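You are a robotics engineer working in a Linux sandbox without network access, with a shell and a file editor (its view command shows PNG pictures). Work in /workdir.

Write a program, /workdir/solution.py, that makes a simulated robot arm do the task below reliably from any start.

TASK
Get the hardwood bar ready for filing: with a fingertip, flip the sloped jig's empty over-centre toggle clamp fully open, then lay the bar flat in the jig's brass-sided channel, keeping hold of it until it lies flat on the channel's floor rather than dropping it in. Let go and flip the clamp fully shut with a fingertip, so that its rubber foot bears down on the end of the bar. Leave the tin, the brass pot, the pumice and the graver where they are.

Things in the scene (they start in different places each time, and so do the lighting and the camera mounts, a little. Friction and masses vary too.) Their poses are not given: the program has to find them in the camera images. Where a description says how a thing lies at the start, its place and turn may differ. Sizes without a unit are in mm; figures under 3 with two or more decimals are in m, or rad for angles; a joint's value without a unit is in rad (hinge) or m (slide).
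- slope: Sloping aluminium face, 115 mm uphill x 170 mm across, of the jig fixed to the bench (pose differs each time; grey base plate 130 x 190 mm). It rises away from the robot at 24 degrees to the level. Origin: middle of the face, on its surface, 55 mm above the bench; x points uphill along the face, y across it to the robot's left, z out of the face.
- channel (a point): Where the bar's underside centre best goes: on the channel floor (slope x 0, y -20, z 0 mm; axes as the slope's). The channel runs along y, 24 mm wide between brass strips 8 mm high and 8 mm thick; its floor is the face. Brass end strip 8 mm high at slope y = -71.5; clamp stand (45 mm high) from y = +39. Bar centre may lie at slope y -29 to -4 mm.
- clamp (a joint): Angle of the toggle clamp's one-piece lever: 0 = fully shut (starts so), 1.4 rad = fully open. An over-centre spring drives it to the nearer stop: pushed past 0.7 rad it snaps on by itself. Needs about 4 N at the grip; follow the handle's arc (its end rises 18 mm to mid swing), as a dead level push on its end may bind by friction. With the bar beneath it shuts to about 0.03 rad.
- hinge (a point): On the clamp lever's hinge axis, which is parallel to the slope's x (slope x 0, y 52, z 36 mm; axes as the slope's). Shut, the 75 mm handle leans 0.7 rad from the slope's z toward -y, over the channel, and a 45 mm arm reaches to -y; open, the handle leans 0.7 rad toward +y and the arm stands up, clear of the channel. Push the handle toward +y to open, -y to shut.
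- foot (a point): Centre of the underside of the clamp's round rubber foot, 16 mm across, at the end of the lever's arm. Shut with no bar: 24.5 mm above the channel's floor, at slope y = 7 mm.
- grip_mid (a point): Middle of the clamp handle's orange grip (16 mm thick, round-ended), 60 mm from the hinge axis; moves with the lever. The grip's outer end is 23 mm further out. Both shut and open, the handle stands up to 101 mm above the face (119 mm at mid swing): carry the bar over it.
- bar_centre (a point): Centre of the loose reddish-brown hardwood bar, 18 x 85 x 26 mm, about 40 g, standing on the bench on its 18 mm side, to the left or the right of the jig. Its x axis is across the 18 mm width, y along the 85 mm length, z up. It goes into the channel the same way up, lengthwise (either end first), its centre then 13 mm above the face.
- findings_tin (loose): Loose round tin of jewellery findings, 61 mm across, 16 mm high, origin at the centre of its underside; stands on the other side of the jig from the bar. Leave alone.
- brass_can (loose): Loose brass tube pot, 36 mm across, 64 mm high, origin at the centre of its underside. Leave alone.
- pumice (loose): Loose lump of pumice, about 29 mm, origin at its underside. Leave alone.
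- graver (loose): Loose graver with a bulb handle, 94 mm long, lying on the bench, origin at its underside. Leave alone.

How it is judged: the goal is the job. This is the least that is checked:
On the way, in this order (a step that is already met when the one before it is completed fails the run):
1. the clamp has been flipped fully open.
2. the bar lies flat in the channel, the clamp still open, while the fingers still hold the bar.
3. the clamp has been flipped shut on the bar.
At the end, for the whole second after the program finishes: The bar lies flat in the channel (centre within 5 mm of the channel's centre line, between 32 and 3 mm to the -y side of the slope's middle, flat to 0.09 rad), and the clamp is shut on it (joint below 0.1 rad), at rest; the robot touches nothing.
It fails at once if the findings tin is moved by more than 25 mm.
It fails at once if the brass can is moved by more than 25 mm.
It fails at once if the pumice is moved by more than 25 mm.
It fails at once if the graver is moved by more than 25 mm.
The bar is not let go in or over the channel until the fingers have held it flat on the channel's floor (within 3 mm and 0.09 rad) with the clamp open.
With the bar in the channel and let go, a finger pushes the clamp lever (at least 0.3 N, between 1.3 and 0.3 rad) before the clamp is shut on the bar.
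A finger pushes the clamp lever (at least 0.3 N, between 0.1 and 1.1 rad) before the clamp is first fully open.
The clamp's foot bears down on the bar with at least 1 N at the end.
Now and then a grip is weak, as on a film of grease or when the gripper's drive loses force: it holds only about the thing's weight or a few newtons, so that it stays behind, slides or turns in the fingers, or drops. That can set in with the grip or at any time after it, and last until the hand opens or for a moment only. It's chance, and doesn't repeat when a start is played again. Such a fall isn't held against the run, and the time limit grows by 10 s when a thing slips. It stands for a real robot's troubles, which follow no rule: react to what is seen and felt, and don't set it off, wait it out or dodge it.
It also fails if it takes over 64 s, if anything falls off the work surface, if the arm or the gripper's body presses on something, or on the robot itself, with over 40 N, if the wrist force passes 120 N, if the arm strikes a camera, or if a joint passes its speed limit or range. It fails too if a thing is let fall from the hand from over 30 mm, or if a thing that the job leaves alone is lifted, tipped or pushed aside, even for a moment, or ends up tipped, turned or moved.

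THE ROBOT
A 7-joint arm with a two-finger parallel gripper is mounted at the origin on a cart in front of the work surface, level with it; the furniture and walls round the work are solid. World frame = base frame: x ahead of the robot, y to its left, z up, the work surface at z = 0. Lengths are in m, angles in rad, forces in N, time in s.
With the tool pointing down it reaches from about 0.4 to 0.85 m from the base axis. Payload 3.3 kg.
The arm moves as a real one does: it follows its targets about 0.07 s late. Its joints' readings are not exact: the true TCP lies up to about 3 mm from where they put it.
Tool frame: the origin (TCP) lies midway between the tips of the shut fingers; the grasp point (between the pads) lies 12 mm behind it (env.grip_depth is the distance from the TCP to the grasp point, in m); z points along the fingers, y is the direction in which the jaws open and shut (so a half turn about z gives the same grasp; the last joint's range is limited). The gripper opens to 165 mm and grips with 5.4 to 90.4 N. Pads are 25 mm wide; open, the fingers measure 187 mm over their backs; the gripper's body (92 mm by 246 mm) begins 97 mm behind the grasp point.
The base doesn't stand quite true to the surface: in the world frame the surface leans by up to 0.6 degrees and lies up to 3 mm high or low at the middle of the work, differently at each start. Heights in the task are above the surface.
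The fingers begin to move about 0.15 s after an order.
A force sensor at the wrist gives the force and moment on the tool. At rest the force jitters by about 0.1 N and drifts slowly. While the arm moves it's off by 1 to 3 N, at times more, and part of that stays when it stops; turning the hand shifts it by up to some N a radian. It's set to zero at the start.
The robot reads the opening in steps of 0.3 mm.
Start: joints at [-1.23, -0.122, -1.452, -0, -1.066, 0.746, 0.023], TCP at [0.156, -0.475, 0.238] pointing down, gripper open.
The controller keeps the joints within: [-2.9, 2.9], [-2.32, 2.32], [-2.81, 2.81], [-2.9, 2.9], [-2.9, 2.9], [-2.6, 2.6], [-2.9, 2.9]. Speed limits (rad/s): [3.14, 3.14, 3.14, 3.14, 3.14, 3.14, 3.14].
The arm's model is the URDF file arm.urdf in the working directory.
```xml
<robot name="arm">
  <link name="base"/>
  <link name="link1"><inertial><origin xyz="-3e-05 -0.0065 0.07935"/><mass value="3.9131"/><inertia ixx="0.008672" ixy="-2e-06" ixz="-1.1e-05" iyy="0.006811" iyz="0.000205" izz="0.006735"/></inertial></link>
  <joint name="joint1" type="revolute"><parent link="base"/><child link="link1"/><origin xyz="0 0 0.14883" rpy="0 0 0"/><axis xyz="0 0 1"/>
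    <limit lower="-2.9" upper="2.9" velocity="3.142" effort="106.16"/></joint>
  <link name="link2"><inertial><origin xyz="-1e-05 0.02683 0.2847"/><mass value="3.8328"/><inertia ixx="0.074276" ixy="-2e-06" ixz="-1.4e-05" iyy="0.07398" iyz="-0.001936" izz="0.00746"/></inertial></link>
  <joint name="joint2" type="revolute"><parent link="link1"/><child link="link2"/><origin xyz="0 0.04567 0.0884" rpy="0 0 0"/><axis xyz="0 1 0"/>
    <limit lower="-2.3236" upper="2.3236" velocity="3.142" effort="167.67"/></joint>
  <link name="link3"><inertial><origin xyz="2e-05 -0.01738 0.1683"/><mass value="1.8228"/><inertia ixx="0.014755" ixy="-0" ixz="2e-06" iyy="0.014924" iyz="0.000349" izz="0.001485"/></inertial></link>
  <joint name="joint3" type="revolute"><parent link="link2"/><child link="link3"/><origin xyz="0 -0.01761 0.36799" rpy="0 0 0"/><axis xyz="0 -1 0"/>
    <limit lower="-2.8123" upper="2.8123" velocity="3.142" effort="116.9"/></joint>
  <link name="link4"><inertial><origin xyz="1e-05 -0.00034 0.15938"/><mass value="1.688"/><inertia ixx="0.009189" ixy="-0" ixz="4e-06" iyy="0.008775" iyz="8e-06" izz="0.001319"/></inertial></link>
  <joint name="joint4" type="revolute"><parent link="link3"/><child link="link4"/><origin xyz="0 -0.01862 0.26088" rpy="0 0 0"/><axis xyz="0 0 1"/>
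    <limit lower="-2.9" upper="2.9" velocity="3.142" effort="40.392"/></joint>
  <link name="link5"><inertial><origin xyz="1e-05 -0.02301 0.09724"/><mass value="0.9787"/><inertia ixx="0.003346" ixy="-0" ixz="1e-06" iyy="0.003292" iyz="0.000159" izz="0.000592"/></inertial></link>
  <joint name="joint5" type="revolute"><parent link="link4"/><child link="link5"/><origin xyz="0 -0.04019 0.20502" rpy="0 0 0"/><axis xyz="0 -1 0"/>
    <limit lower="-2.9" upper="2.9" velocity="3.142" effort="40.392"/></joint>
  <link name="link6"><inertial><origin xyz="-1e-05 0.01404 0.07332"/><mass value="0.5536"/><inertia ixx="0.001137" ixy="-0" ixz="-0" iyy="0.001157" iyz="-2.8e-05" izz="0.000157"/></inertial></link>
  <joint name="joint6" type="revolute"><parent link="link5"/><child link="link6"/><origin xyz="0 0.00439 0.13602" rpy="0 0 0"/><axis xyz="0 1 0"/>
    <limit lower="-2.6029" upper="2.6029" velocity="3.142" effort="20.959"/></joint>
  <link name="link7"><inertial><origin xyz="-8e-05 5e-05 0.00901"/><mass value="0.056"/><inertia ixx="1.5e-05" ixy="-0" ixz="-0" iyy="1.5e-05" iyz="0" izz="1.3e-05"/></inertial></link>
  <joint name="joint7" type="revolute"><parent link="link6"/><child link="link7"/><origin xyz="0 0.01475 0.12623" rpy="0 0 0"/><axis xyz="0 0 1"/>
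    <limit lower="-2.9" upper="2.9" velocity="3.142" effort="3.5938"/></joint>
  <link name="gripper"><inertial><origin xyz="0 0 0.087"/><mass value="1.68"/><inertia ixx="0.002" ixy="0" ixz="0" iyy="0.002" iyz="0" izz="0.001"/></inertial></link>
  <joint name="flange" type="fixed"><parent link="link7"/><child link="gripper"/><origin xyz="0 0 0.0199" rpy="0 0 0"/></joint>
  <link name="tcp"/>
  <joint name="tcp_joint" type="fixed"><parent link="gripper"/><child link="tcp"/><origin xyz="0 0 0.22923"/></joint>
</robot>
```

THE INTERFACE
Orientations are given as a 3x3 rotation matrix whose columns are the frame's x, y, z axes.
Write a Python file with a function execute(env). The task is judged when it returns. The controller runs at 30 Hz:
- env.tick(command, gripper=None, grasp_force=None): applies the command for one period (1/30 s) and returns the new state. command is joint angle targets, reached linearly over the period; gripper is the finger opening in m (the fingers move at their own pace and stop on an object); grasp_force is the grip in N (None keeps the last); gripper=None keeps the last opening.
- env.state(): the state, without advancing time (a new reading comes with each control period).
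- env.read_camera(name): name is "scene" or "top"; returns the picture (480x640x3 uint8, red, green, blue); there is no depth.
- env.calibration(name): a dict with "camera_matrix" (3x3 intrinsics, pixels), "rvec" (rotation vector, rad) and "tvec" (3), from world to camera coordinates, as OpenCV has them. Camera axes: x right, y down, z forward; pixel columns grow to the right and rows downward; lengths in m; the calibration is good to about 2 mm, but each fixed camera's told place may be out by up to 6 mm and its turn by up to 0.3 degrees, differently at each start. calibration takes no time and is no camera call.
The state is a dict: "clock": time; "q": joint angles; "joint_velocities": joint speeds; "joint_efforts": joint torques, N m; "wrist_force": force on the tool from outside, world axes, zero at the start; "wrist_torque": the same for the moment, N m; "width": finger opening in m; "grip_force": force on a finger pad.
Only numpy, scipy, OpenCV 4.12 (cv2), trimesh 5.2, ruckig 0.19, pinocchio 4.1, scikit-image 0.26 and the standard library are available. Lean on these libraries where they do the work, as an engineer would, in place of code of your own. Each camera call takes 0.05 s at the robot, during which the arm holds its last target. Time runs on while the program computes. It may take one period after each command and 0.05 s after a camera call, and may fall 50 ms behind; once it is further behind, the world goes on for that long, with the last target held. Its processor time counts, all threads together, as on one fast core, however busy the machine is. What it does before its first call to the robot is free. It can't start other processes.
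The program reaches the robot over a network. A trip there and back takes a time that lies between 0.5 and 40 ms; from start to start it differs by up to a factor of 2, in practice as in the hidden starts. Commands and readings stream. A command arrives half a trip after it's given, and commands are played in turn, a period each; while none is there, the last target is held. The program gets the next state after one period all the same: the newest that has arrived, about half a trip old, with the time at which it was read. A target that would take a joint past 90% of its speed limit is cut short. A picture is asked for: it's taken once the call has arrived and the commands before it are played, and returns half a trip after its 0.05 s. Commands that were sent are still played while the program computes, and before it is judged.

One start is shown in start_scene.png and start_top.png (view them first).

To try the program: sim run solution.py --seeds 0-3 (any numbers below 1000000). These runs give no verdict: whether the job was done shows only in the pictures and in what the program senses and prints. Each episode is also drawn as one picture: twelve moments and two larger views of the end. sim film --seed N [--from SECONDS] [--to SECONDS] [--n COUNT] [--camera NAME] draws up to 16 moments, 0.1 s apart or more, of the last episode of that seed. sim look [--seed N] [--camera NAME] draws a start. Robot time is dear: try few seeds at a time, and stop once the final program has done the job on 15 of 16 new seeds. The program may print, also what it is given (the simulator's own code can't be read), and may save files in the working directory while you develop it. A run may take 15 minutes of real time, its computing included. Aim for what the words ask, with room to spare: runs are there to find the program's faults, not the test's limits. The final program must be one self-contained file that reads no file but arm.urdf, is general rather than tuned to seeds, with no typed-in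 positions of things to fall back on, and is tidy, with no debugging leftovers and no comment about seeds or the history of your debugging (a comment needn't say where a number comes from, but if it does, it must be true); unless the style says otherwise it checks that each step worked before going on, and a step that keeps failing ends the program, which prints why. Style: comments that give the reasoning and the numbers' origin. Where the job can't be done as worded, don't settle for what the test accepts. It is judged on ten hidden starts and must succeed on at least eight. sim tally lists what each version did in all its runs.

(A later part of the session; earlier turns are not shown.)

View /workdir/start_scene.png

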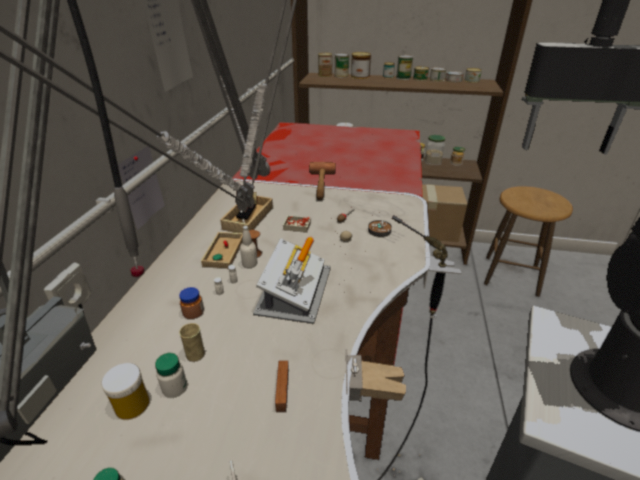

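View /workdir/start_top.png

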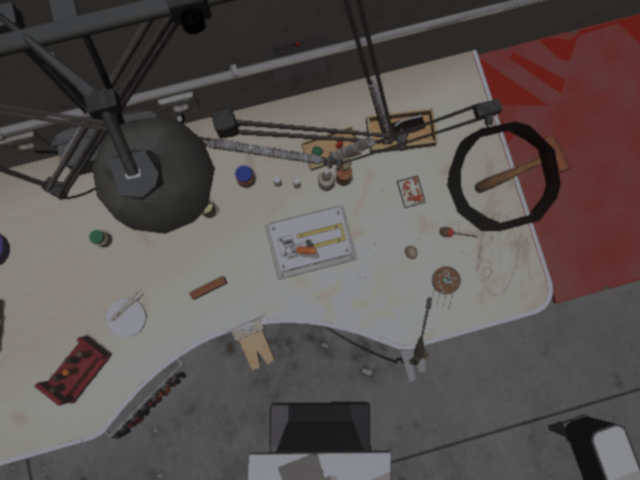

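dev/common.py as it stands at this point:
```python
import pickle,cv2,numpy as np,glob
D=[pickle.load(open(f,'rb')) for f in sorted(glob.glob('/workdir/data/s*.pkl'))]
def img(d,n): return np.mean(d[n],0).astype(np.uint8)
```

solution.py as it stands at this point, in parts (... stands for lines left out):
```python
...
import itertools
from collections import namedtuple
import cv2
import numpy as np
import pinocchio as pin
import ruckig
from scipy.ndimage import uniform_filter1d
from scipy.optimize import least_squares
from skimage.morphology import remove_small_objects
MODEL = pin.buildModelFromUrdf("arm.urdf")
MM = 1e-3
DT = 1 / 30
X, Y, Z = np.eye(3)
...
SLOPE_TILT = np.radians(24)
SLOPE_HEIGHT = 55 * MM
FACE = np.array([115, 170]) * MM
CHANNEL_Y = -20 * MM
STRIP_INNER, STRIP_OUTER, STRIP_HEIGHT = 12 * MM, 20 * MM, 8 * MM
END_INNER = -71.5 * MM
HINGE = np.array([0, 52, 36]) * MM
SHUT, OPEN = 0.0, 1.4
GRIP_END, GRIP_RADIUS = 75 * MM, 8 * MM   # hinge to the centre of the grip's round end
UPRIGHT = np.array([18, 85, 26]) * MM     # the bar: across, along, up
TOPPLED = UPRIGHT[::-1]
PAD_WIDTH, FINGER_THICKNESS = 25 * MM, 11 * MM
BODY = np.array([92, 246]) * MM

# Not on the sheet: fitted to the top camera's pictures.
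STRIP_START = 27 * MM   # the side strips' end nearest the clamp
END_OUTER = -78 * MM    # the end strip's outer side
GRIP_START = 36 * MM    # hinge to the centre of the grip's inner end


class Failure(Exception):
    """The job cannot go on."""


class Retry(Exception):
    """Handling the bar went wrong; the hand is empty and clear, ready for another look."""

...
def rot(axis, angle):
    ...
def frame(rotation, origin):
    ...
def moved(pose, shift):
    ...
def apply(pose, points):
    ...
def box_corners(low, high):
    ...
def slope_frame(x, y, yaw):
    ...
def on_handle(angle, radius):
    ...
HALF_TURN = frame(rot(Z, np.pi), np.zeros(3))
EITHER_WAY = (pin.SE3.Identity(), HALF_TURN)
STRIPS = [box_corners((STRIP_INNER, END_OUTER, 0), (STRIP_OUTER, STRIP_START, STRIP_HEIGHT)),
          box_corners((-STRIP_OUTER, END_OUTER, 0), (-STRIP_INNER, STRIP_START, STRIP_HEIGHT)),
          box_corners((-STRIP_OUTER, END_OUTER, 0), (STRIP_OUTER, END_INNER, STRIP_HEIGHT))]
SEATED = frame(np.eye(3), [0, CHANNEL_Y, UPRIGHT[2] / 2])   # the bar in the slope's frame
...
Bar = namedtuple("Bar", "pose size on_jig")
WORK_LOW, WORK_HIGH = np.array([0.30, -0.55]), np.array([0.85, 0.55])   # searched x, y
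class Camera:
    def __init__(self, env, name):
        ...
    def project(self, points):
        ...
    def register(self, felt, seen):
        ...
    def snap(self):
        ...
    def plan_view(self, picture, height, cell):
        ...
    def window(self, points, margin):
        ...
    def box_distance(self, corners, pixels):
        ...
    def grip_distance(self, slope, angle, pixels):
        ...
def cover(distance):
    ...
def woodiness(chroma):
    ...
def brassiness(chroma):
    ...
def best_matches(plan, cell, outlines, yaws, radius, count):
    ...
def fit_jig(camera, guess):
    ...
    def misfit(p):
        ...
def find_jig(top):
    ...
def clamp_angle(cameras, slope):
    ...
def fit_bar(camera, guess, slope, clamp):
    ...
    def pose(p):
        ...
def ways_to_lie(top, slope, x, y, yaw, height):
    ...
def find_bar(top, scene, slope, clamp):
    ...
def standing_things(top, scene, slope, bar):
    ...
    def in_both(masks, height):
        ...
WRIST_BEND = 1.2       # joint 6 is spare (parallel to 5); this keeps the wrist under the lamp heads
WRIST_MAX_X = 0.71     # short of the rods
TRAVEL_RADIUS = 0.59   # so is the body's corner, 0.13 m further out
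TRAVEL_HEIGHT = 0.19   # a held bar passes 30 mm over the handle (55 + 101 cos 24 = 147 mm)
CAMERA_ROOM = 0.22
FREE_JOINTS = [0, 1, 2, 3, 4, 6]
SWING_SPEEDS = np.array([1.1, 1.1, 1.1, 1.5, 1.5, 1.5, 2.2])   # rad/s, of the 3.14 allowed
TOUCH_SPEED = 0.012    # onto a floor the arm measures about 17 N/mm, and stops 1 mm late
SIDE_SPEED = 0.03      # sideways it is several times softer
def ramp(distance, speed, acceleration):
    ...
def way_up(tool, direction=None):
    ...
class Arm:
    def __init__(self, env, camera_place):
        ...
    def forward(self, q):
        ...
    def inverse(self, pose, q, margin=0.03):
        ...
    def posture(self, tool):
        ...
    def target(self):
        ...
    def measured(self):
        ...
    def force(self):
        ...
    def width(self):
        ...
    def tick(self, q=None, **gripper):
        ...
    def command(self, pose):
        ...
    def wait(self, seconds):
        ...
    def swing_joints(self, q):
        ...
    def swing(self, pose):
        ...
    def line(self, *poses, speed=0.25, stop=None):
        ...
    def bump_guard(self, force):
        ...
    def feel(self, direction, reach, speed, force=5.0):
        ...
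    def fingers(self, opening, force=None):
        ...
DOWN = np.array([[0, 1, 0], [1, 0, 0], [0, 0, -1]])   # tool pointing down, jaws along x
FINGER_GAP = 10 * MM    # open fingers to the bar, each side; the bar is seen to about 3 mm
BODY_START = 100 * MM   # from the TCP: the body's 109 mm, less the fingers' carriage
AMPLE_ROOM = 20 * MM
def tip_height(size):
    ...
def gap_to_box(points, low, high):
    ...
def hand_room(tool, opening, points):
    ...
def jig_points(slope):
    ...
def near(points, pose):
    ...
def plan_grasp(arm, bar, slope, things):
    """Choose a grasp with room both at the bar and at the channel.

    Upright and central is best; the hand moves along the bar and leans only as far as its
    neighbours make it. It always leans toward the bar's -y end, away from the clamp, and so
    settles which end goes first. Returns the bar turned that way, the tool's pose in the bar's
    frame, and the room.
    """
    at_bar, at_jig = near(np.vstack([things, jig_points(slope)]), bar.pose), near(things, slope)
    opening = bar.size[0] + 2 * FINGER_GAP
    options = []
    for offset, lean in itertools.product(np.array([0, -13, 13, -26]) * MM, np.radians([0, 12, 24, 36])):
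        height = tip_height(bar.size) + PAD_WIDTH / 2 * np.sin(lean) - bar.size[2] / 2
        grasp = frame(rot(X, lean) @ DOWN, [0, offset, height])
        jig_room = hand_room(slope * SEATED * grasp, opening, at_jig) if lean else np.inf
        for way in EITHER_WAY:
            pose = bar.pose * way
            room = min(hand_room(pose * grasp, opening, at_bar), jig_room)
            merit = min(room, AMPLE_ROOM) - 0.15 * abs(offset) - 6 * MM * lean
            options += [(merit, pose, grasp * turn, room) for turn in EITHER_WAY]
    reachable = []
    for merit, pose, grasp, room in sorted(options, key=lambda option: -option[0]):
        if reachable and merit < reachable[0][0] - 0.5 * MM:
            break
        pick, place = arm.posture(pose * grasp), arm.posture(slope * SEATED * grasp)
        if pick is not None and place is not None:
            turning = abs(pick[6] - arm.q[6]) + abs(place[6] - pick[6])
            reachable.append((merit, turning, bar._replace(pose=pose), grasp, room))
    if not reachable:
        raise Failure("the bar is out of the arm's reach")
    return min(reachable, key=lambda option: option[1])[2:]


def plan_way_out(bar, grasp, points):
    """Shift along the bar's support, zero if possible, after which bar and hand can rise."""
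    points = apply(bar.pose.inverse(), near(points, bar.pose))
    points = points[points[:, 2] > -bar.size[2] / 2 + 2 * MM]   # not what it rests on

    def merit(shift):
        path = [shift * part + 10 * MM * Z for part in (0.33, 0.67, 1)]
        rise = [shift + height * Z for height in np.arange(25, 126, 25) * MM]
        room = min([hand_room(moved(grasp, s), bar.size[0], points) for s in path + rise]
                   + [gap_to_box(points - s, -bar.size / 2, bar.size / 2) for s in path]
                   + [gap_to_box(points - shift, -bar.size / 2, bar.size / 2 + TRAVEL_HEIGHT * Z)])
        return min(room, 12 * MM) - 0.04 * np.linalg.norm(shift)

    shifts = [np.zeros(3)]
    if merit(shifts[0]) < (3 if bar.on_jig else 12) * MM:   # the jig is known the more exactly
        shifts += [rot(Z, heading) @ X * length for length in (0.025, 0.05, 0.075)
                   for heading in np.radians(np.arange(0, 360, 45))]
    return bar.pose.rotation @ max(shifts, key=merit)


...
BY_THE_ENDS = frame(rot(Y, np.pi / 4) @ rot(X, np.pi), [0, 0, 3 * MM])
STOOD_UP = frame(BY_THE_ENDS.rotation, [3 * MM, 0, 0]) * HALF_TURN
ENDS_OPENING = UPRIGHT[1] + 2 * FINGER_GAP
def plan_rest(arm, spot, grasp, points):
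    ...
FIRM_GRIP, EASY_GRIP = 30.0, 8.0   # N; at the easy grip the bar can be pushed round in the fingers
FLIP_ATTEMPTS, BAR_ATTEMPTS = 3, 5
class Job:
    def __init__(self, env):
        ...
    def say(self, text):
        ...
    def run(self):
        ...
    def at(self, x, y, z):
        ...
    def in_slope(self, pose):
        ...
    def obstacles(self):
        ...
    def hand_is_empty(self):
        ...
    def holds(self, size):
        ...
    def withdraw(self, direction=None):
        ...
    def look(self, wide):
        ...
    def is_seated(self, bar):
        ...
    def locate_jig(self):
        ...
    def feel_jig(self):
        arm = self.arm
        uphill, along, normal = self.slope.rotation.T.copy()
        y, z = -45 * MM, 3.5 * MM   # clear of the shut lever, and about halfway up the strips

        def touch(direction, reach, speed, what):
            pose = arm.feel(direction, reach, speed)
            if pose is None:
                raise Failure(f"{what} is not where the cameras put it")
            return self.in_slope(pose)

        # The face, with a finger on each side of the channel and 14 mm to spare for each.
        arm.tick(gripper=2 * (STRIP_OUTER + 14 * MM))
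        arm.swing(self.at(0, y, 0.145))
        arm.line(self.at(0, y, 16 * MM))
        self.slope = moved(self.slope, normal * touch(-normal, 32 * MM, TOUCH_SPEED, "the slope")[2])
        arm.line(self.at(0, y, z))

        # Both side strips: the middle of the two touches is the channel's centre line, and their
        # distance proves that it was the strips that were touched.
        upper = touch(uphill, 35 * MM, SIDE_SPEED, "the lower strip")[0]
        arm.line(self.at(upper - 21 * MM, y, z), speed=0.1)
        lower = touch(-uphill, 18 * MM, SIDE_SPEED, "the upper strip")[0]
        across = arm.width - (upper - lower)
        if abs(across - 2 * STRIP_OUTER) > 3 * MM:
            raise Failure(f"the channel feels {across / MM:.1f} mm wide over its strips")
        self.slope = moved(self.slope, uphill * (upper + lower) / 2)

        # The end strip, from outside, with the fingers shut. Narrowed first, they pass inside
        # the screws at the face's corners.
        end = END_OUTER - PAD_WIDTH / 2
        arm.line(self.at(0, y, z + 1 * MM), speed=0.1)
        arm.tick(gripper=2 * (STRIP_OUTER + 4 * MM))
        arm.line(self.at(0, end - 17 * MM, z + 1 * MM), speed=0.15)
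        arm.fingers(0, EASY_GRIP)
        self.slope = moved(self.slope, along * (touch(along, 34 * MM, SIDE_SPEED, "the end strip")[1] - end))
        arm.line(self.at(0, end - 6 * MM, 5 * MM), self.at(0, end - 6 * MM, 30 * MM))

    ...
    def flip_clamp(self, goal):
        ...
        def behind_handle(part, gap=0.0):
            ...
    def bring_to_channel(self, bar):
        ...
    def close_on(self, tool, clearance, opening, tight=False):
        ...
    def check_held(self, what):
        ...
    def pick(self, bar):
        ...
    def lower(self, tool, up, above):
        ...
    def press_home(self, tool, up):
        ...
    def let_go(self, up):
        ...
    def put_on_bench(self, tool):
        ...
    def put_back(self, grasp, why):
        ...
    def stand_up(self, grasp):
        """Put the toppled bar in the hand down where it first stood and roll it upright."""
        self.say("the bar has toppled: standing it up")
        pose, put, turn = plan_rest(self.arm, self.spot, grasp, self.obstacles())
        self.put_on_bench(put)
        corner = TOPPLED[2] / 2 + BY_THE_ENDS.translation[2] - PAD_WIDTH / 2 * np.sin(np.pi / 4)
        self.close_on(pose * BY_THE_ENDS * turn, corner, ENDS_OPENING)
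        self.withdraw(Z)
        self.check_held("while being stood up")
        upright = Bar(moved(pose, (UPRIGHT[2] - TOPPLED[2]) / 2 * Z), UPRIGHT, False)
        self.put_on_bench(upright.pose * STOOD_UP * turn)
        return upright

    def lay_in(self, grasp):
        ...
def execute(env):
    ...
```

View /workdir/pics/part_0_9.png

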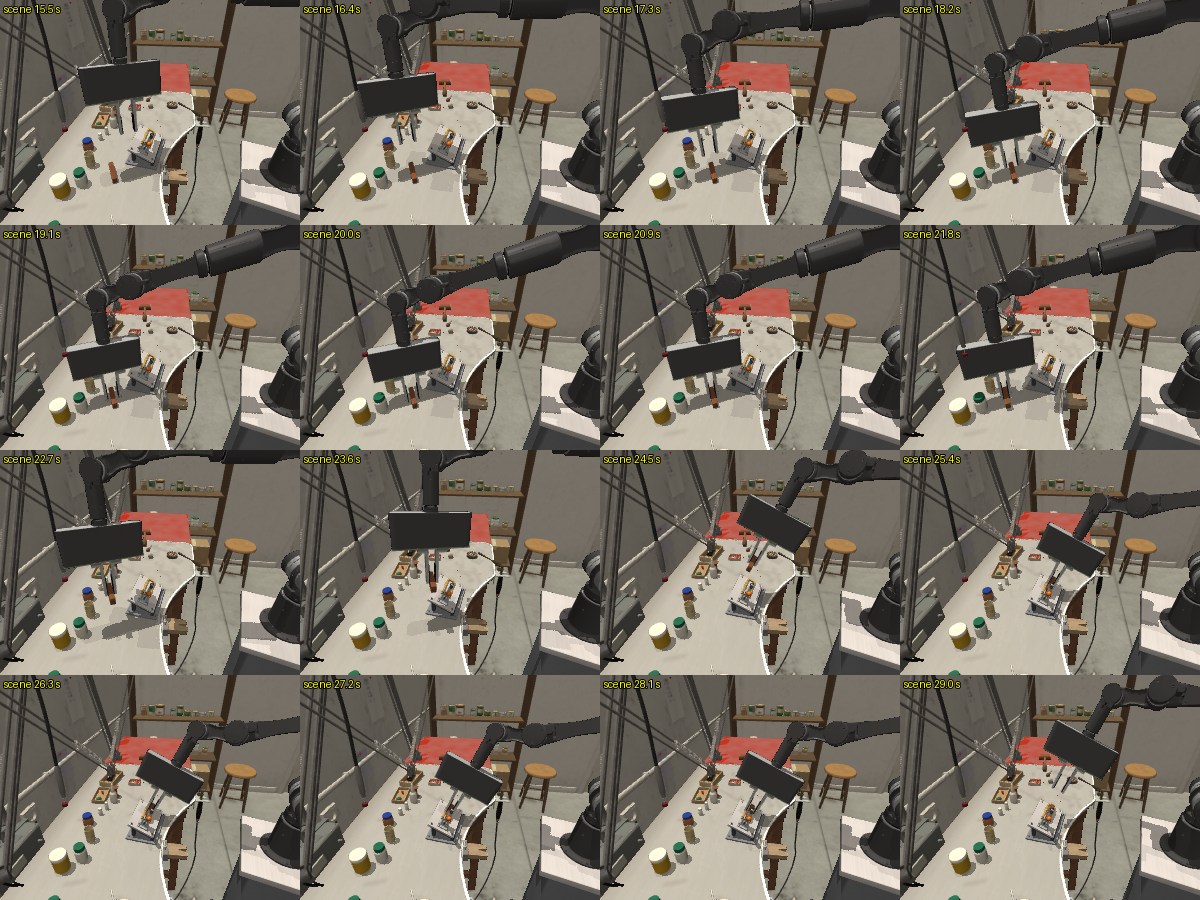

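```bash
cd /workdir; python - <<'E'
import sys;sys.path.insert(0,'dev')
from common import *
def ray(c,uv):
    R=cv2.Rodrigues(c['rvec'])[0];o=-R.T@c['tvec'];d=R.T@np.linalg.solve(c['camera_matrix'],[*uv,1]);return o,d/np.linalg.norm(d)
rs=[]
for e in D:
    f=img(e,'scene').astype(float)[230:310,90:200];m=cv2.GaussianBlur((f[...,0]-2*f[...,1])/(f.sum(2)+30),(0,0),2);x,y=cv2.minMaxLoc(m)[3];rs.append(ray(e['scene_cal'],(x+90,y+230)))
A=sum(np.eye(3)-np.outer(d,d) for o,d in rs);b=sum((np.eye(3)-np.outer(d,d))@o for o,d in rs);print(np.linalg.solve(A,b))
o,d=rs[5];c=D[5]['top_cal']
for t in np.arange(.4,1,.1):
    p=o+t*d;print(p.round(3),(2*cv2.projectPoints(p[None],c['rvec'],c['tvec'],c['camera_matrix'],None)[0].ravel()).round())
E
python - <<'E'
s=open('solution.py').read()
s=s.replace("""GRIP_START = 36 * MM    # hinge to the centre of the grip's inner end
""","""GRIP_START = 36 * MM    # hinge to the centre of the grip's inner end
# Estimated from how much later a bar touches down when the hand leans.
TIP_WIDTH = 20 * MM     # the fingers' very tips, narrower than the pads
""")
s=s.replace("tip_height(bar.size) + PAD_WIDTH / 2","tip_height(bar.size) + TIP_WIDTH / 2").replace("BY_THE_ENDS.translation[2] - PAD_WIDTH","BY_THE_ENDS.translation[2] - TIP_WIDTH").replace("END_OUTER - PAD_WIDTH / 2","END_OUTER - TIP_WIDTH / 2").replace("end - 17 * MM","end - 19 * MM").replace("along, 34 * MM","along, 36 * MM")
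s=s.replace("""    points = points[points[:, 2] > -bar.size[2] / 2 + 2 * MM]   # not what it rests on
""","""    points = points[points[:, 2] > -bar.size[2] / 2 + 2 * MM]   # not what it rests on
    # There is no point in asking for more room than the grasp has. The jig is known exactly.
    enough = np.clip(hand_room(grasp, bar.size[0], points), 3 * MM, (3 if bar.on_jig else 12) * MM)
""").replace("min(room, 12 * MM) - 0.04","min(room, enough) - 0.04").replace("""    if merit(shifts[0]) < (3 if bar.on_jig else 12) * MM:   # the jig is known the more exactly
""","""    if merit(shifts[0]) < enough:
""")
open('solution.py','w').write(s)
E
cat > dev/inject.py <<'E'

_run=execute
def execute(env):
    import os
    class W:
        def __init__(s):s.t0=None;s.g=None;s.n=0;s.done=False
        def __getattr__(s,k):return getattr(env,k)
        def read_camera(s,n):
            im=env.read_camera(n);s.n+=1
            cv2.imwrite('/workdir/data/im_%d_%02d_%s.png'%(KEY,s.n,n),im[...,::-1]);return im
        def tick(s,q,gripper=None,grasp_force=None):
            if gripper is not None:s.g=gripper
            st=env.state()
            if s.t0 is None and st['grip_force']>25:s.t0=st['clock']
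            if s.t0 and not s.done and st['clock']>s.t0+DELAY:
                if st['clock']>s.t0+DELAY+.25:s.done=True;gripper=s.g;print('dropped at',st['clock'])
                else:gripper=.024
            return env.tick(q,gripper=gripper,grasp_force=grasp_force)
    _run(W())
E
mk(){ (cat solution.py dev/inject.py; echo "DELAY=$2;KEY=$1") > dev/inj$1.py; sim run dev/inj$1.py --seeds $1; }; mk 6 1.0; mk 4 3.3; mk 0 2.2
```

```text
[0.7196427  0.31459164 0.22790304]
[0.554 0.441 0.377] [144. 503.]
[0.619 0.391 0.321] [226. 440.]
[0.685 0.342 0.264] [299. 384.]
[0.751 0.292 0.207] [365. 333.]
[0.816 0.242 0.151] [424. 288.]
[0.882 0.192 0.094] [478. 246.]
seed 6: stopped at 64.00 s: out of time (64.0 s, 0.49 s of it while the program computed)
  peaks (forces smoothed over 0.04 s; joint_speed as a share of its limit): {'wrist_N': 15.96, 'joint_speed': 0.73}
  printed:
     10.1 s  jig felt [-1.3  1.1  5. ] mm from where it was seen
     13.8 s  clamp pushed, now at 1.40 rad
     13.8 s  grasping 0 mm from the middle, leaning 0 degrees, with 62 mm of room
    dropped at 20.4167
     21.1 s  the bar is not in the hand on the way to the bench
     23.3 s  clamp at 1.40 rad; bar upright at slope [-184.2  318.5   36. ] mm
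     23.3 s  grasping 0 mm from the middle, leaning 0 degrees, with 57 mm of room
     30.9 s  the bar has toppled: standing it up
     50.6 s  grasping 0 mm from the middle, leaning 0 degrees, with 52 mm of room
     60.6 s  the bar touched down -0.6 mm early
     63.5 s  clamp at 1.40 rad; bar upright at slope [ -4.6 -25.5  13. ] mm
seed 6 drawn, picture: /workdir/pics/film_30_6.png
1 run
seed 4: stopped at 64.00 s: out of time (64.0 s, 0.47 s of it while the program computed)
  peaks (forces smoothed over 0.04 s; joint_speed as a share of its limit): {'wrist_N': 16.42, 'joint_speed': 0.72}
  printed:
     10.4 s  jig felt [4.2 0.9 3.5] mm from where it was seen
     14.1 s  clamp pushed, now at 1.40 rad
     14.1 s  grasping 0 mm from the middle, leaning 0 degrees, with 48 mm of room
    dropped at 22.775
     24.3 s  the bar is not in the hand on the way down
     25.9 s  clamp at 1.40 rad; bar upright at slope [ -0.1 -16.2  13. ] mm
     25.9 s  grasping 0 mm from the middle, leaning 0 degrees, with 22 mm of room
     31.1 s  the bar has toppled: standing it up
     50.7 s  grasping 0 mm from the middle, leaning 0 degrees, with 40 mm of room
     60.9 s  the bar touched down -0.6 mm early
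     63.8 s  clamp at 1.40 rad; bar upright at slope [ -4.3 -20.   13. ] mm
seed 4 drawn, picture: /workdir/pics/film_31_4.png
1 run
seed 0: ran (25.67 s, 0.41 s of it while the program computed)
  peaks (forces smoothed over 0.04 s; joint_speed as a share of its limit): {'wrist_N': 16.99, 'joint_speed': 0.55}
  printed:
     10.3 s  jig felt [2.5 0.9 3.4] mm from where it was seen
     14.0 s  clamp pushed, now at 1.40 rad
     14.0 s  grasping 0 mm from the middle, leaning 0 degrees, with 42 mm of room
    dropped at 21.975
     22.5 s  the bar is not in the hand on the way down
     24.1 s  giving up: the bar is not to be seen
seed 0 drawn, picture: /workdir/pics/film_32_0.png
1 run
```

View /workdir/pics/film_30_6.png

```bash
cd /workdir; ls data/im_*; python - <<'E'
import cv2,glob,numpy as np
r=[]
for k in (6,4,0):
    t=cv2.imread(f'data/im_{k}_04_top.png');s=cv2.imread(f'data/im_{k}_05_scene.png')
    r.append(np.hstack([t[170:370,170:500],s[180:380,170:440]]))
cv2.imwrite('pics/z.png',cv2.resize(np.vstack(r),None,fx=2.6,fy=2.6,interpolation=cv2.INTER_CUBIC))
E
```

View /workdir/pics/z.png

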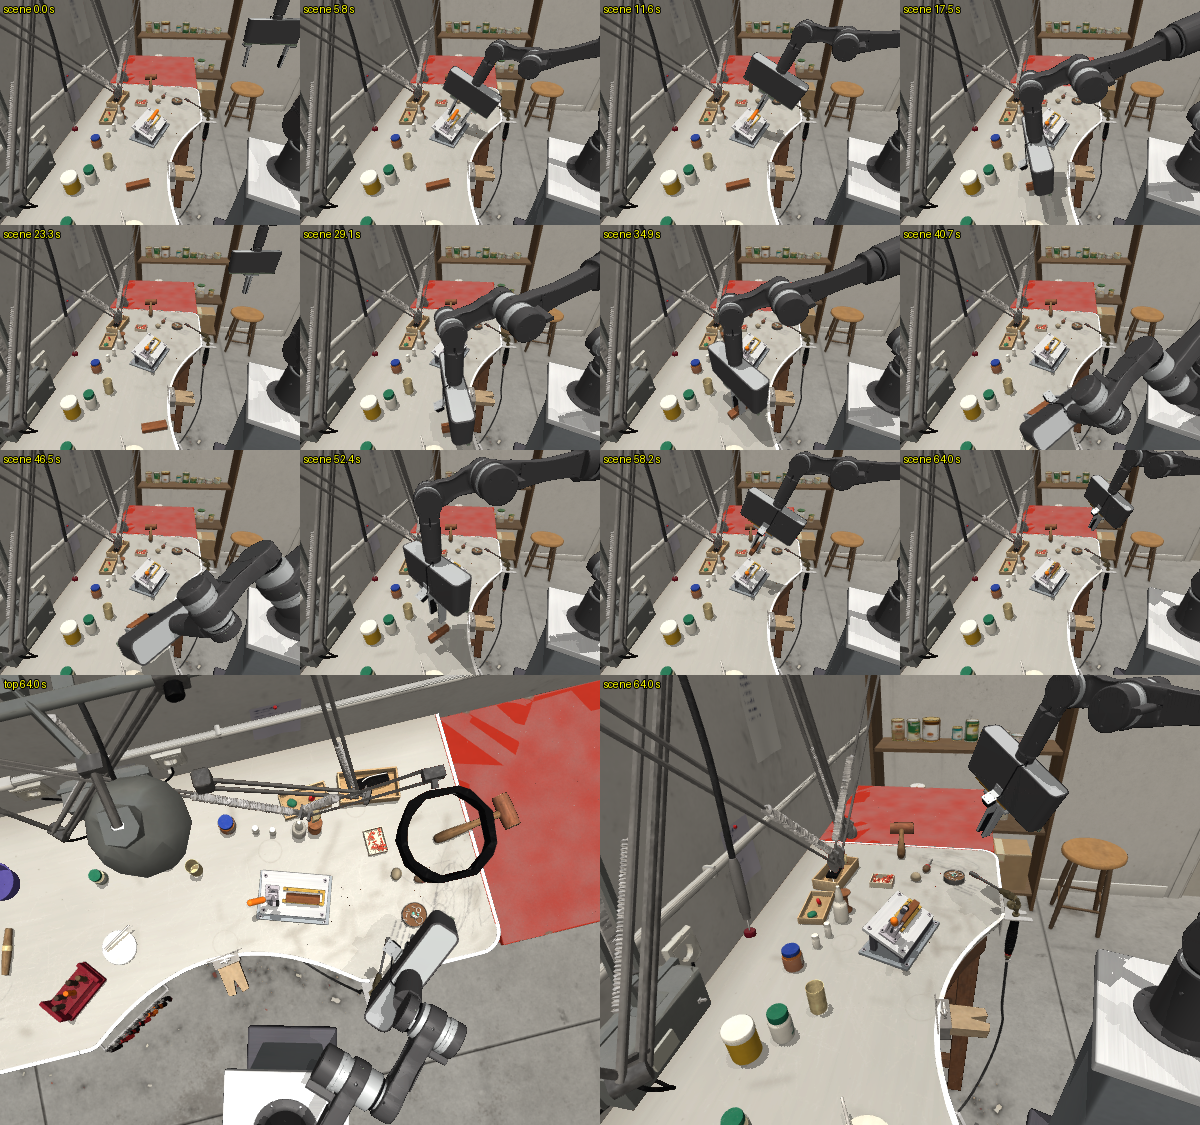

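```text
data/im_0_01_top.png
data/im_0_02_scene.png
data/im_0_03_scene.png
data/im_0_04_top.png
data/im_0_05_scene.png
data/im_4_01_top.png
data/im_4_02_scene.png
data/im_4_03_scene.png
data/im_4_04_top.png
data/im_4_05_scene.png
data/im_4_06_top.png
data/im_4_07_scene.png
data/im_6_01_top.png
data/im_6_02_scene.png
data/im_6_03_scene.png
data/im_6_04_top.png
data/im_6_05_scene.png
data/im_6_06_top.png
data/im_6_07_scene.png
```

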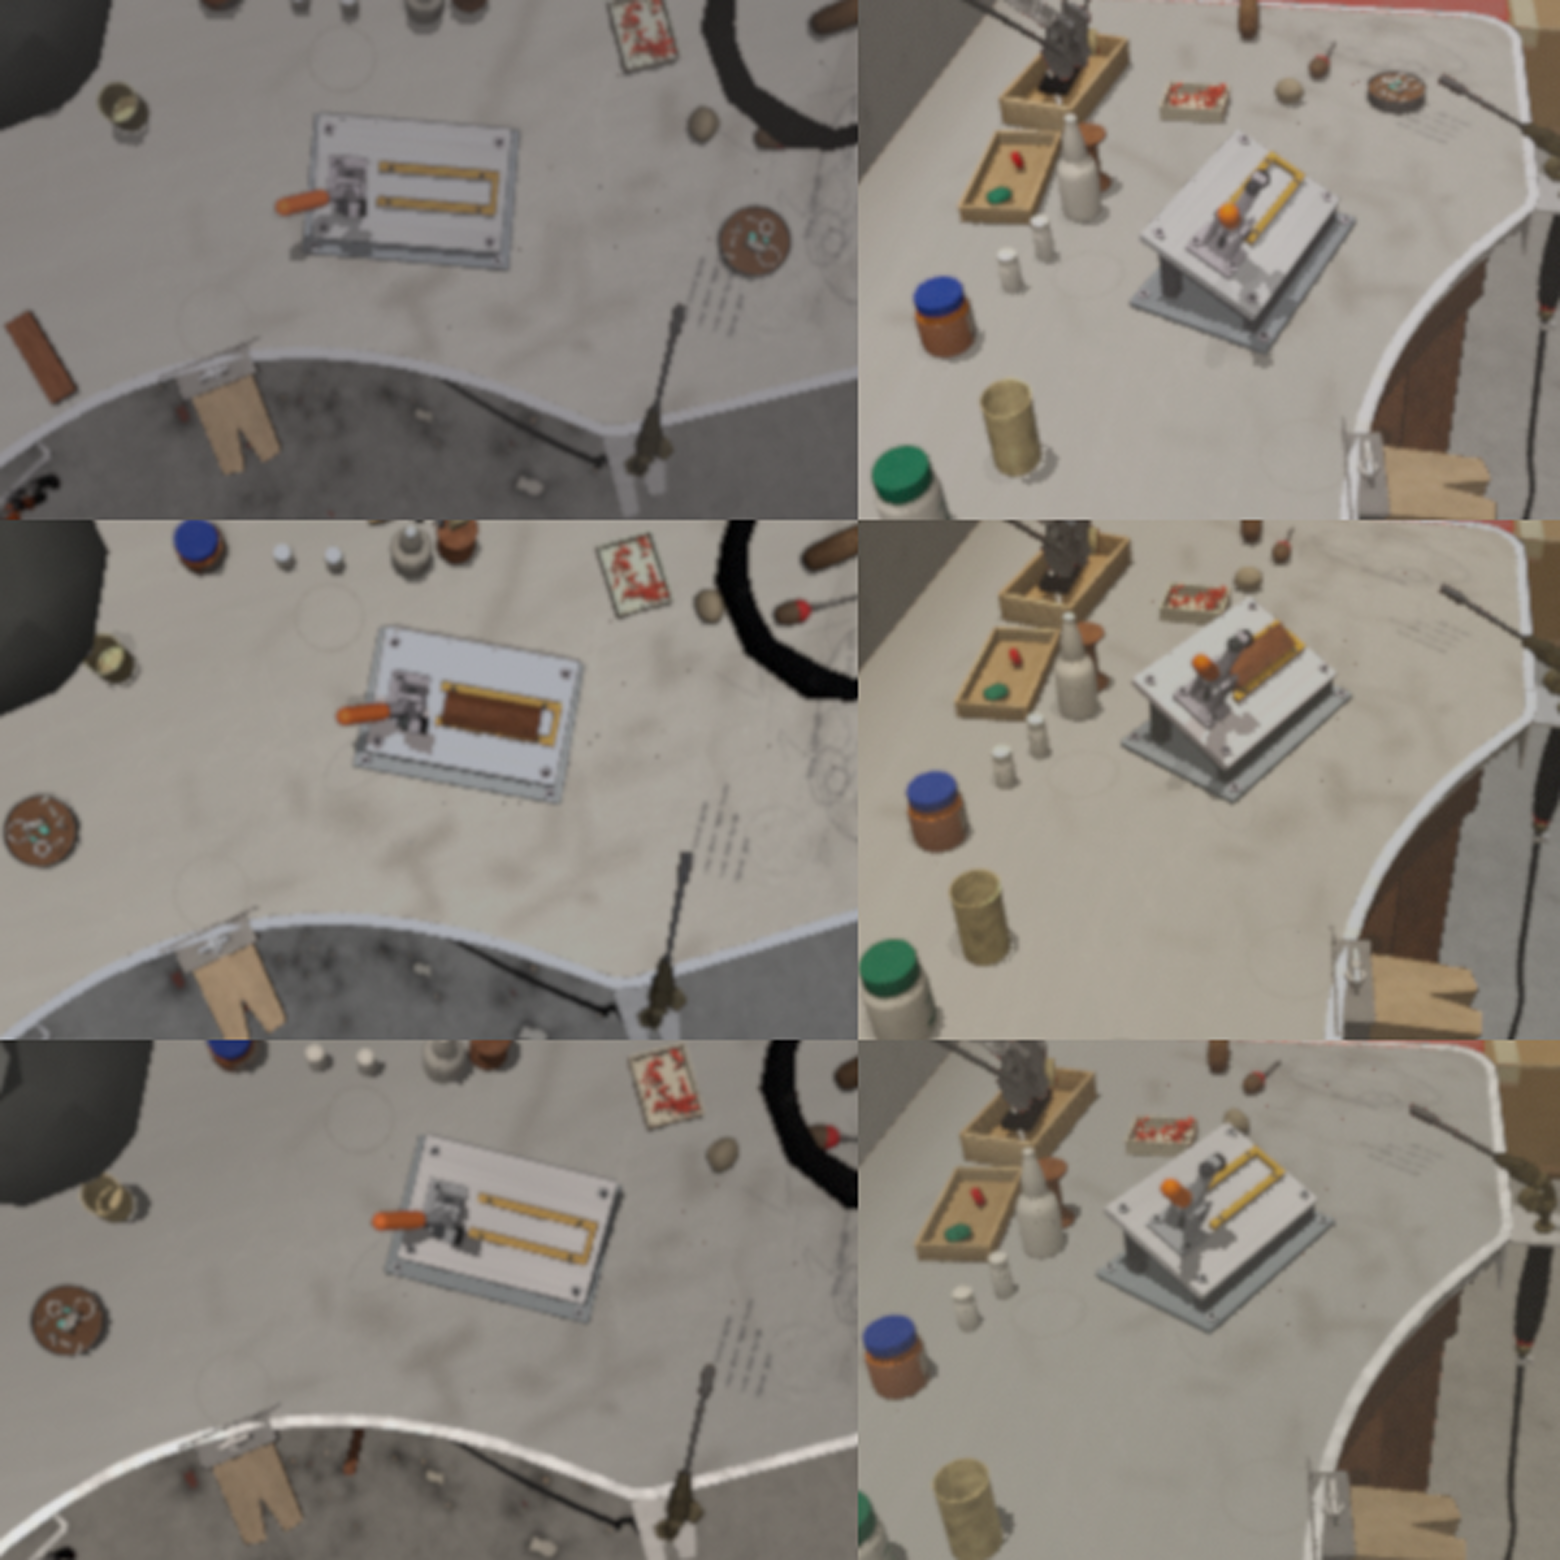

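```bash
cd /workdir; cat > dev/t_top.py <<'E'
import sys,time;sys.path.insert(0,'/workdir/dev');sys.path.insert(0,'/workdir')
from common import D
from solution import *
import solution
class Env:
    def __init__(s,d):s.d=d;s.im=None
    def calibration(s,n):return s.d[n+'_cal']
    def read_camera(s,n):return s.d[n][0] if s.im is None else cv2.imread(s.im[n])[...,::-1]
def go(i,ims=None):
    e=Env(D[i]);top,sc=Camera(e,'top'),Camera(e,'scene');top.snap();sc.snap()
    p=find_jig(top);q,_=fit_jig(sc,p);S=slope_frame(*(p+q)/2)
    top.register(S.translation,slope_frame(*p).translation);sc.register(S.translation,slope_frame(*q).translation);cl=SHUT
    if ims:e.im={'top':f'data/im_{i}_{ims:02d}_top.png','scene':f'data/im_{i}_{ims+1:02d}_scene.png'};top.snap();sc.snap();cl=OPEN
    b=find_bar(top,sc,S,cl);yaw=np.arctan2(-b.pose.rotation[0,1],b.pose.rotation[1,1]);o=[]
    for g in ways_to_lie(top,S,*b.pose.translation[:2],yaw,b.pose.translation[2]):
        bb,s1,h=fit_bar(top,g,S,cl);o.append(('U' if g.size is UPRIGHT else 'T',round(float(s1),2),round(float(fit_bar(sc,bb,S,cl)[1]),2),round(float(h),2)))
    print(i,ims,'U' if b.size is UPRIGHT else 'T',(apply(S.inverse(),b.pose.translation)*1e3).round(1),o)
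for i in range(20):go(i)
go(6,4);go(4,4);go(6,6);go(4,6)
E
python dev/t_top.py
```

```text
0 None U [ -12.7 -336.8  -40.3] [('U', 0.92, 0.91, 0.5), ('T', 0.68, 0.96, 0.5)]
1 None U [ -64.  -233.   -17.5] [('U', 0.92, 0.88, 0.47), ('T', 0.49, 0.8, 0.47)]
2 None U [ -74.8 -253.1  -12.7] [('U', 0.98, 0.88, 0.49), ('T', 0.84, 0.81, 0.49)]
3 None U [ -20.7 -170.2  -36.7] [('U', 0.92, 0.92, 0.49), ('T', 0.55, 0.91, 0.49)]
4 None U [ -61.7 -281.5  -18.5] [('U', 0.92, 0.87, 0.49), ('T', 0.51, 0.75, 0.49)]
5 None U [-104.5  198.5    0.5] [('U', 0.92, 0.93, 0.47), ('T', 0.49, 0.9, 0.47)]
6 None U [-111.2  292.7    3.5] [('U', 0.93, 0.94, 0.44), ('T', 0.57, 0.88, 0.44)]
7 None U [  85.1 -477.9  -83.9] [('U', 0.95, 0.76, 0.49), ('T', 0.57, 0.57, 0.49)]
8 None U [-151.6  210.8   21.5] [('U', 0.96, 0.87, 0.47), ('T', 0.72, 0.82, 0.47)]
9 None U [ 65.  153.  -74.9] [('U', 0.97, 0.94, 0.5), ('T', 0.83, 0.59, 0.5)]
10 None U [ -52.4 -169.2  -22.7] [('U', 0.97, 0.9, 0.44), ('T', 0.77, 0.9, 0.44)]
11 None U [-213.8  303.9   49.2] [('U', 0.93, 0.93, 0.5), ('T', 0.54, 0.75, 0.5)]
12 None U [  69.6 -249.7  -77. ] [('U', 0.95, 0.86, 0.49), ('T', 0.59, 0.78, 0.49)]
13 None U [ -33.3 -199.4  -31.2] [('U', 0.93, 0.9, 0.46), ('T', 0.59, 0.86, 0.46)]
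14 None U [ 81.8 329.1 -82.4] [('U', 0.96, 0.85, 0.48), ('T', 0.68, 0.75, 0.48)]
15 None U [-159.9  289.8   25.2] [('U', 0.91, 0.91, 0.42), ('T', 0.55, 0.57, 0.42)]
16 None U [ -10.  -188.3  -41.5] [('U', 0.96, 0.95, 0.49), ('T', 0.66, 0.56, 0.49)]
17 None U [-208.9  321.7   47.1] [('U', 0.96, 0.93, 0.42), ('T', 0.73, 0.75, 0.42)]
18 None U [-99.9 150.6  -1.5] [('U', 0.97, 0.86, 0.49), ('T', 0.71, 0.8, 0.49)]
19 None U [-105.6  331.5    1. ] [('U', 0.94, 0.91, 0.44), ('T', 0.53, 0.82, 0.44)]
6 4 U [-187.3  317.5   37.4] [('U', 0.98, 0.98, 0.46), ('T', 0.95, 0.95, 0.46)]
4 4 U [ -0.4 -21.6  13. ] [('U', 0.93, 0.71, 0.5), ('T', 0.95, 0.6, 0.5)]
6 6 U [ -4.7 -21.8  13. ] [('U', 0.9, 0.55, 0.42), ('T', 0.66, 0.18, 0.42)]
4 6 U [ -4.4 -20.2  13. ] [('U', 0.93, 0.71, 0.49), ('T', 0.71, 0.47, 0.49)]
```

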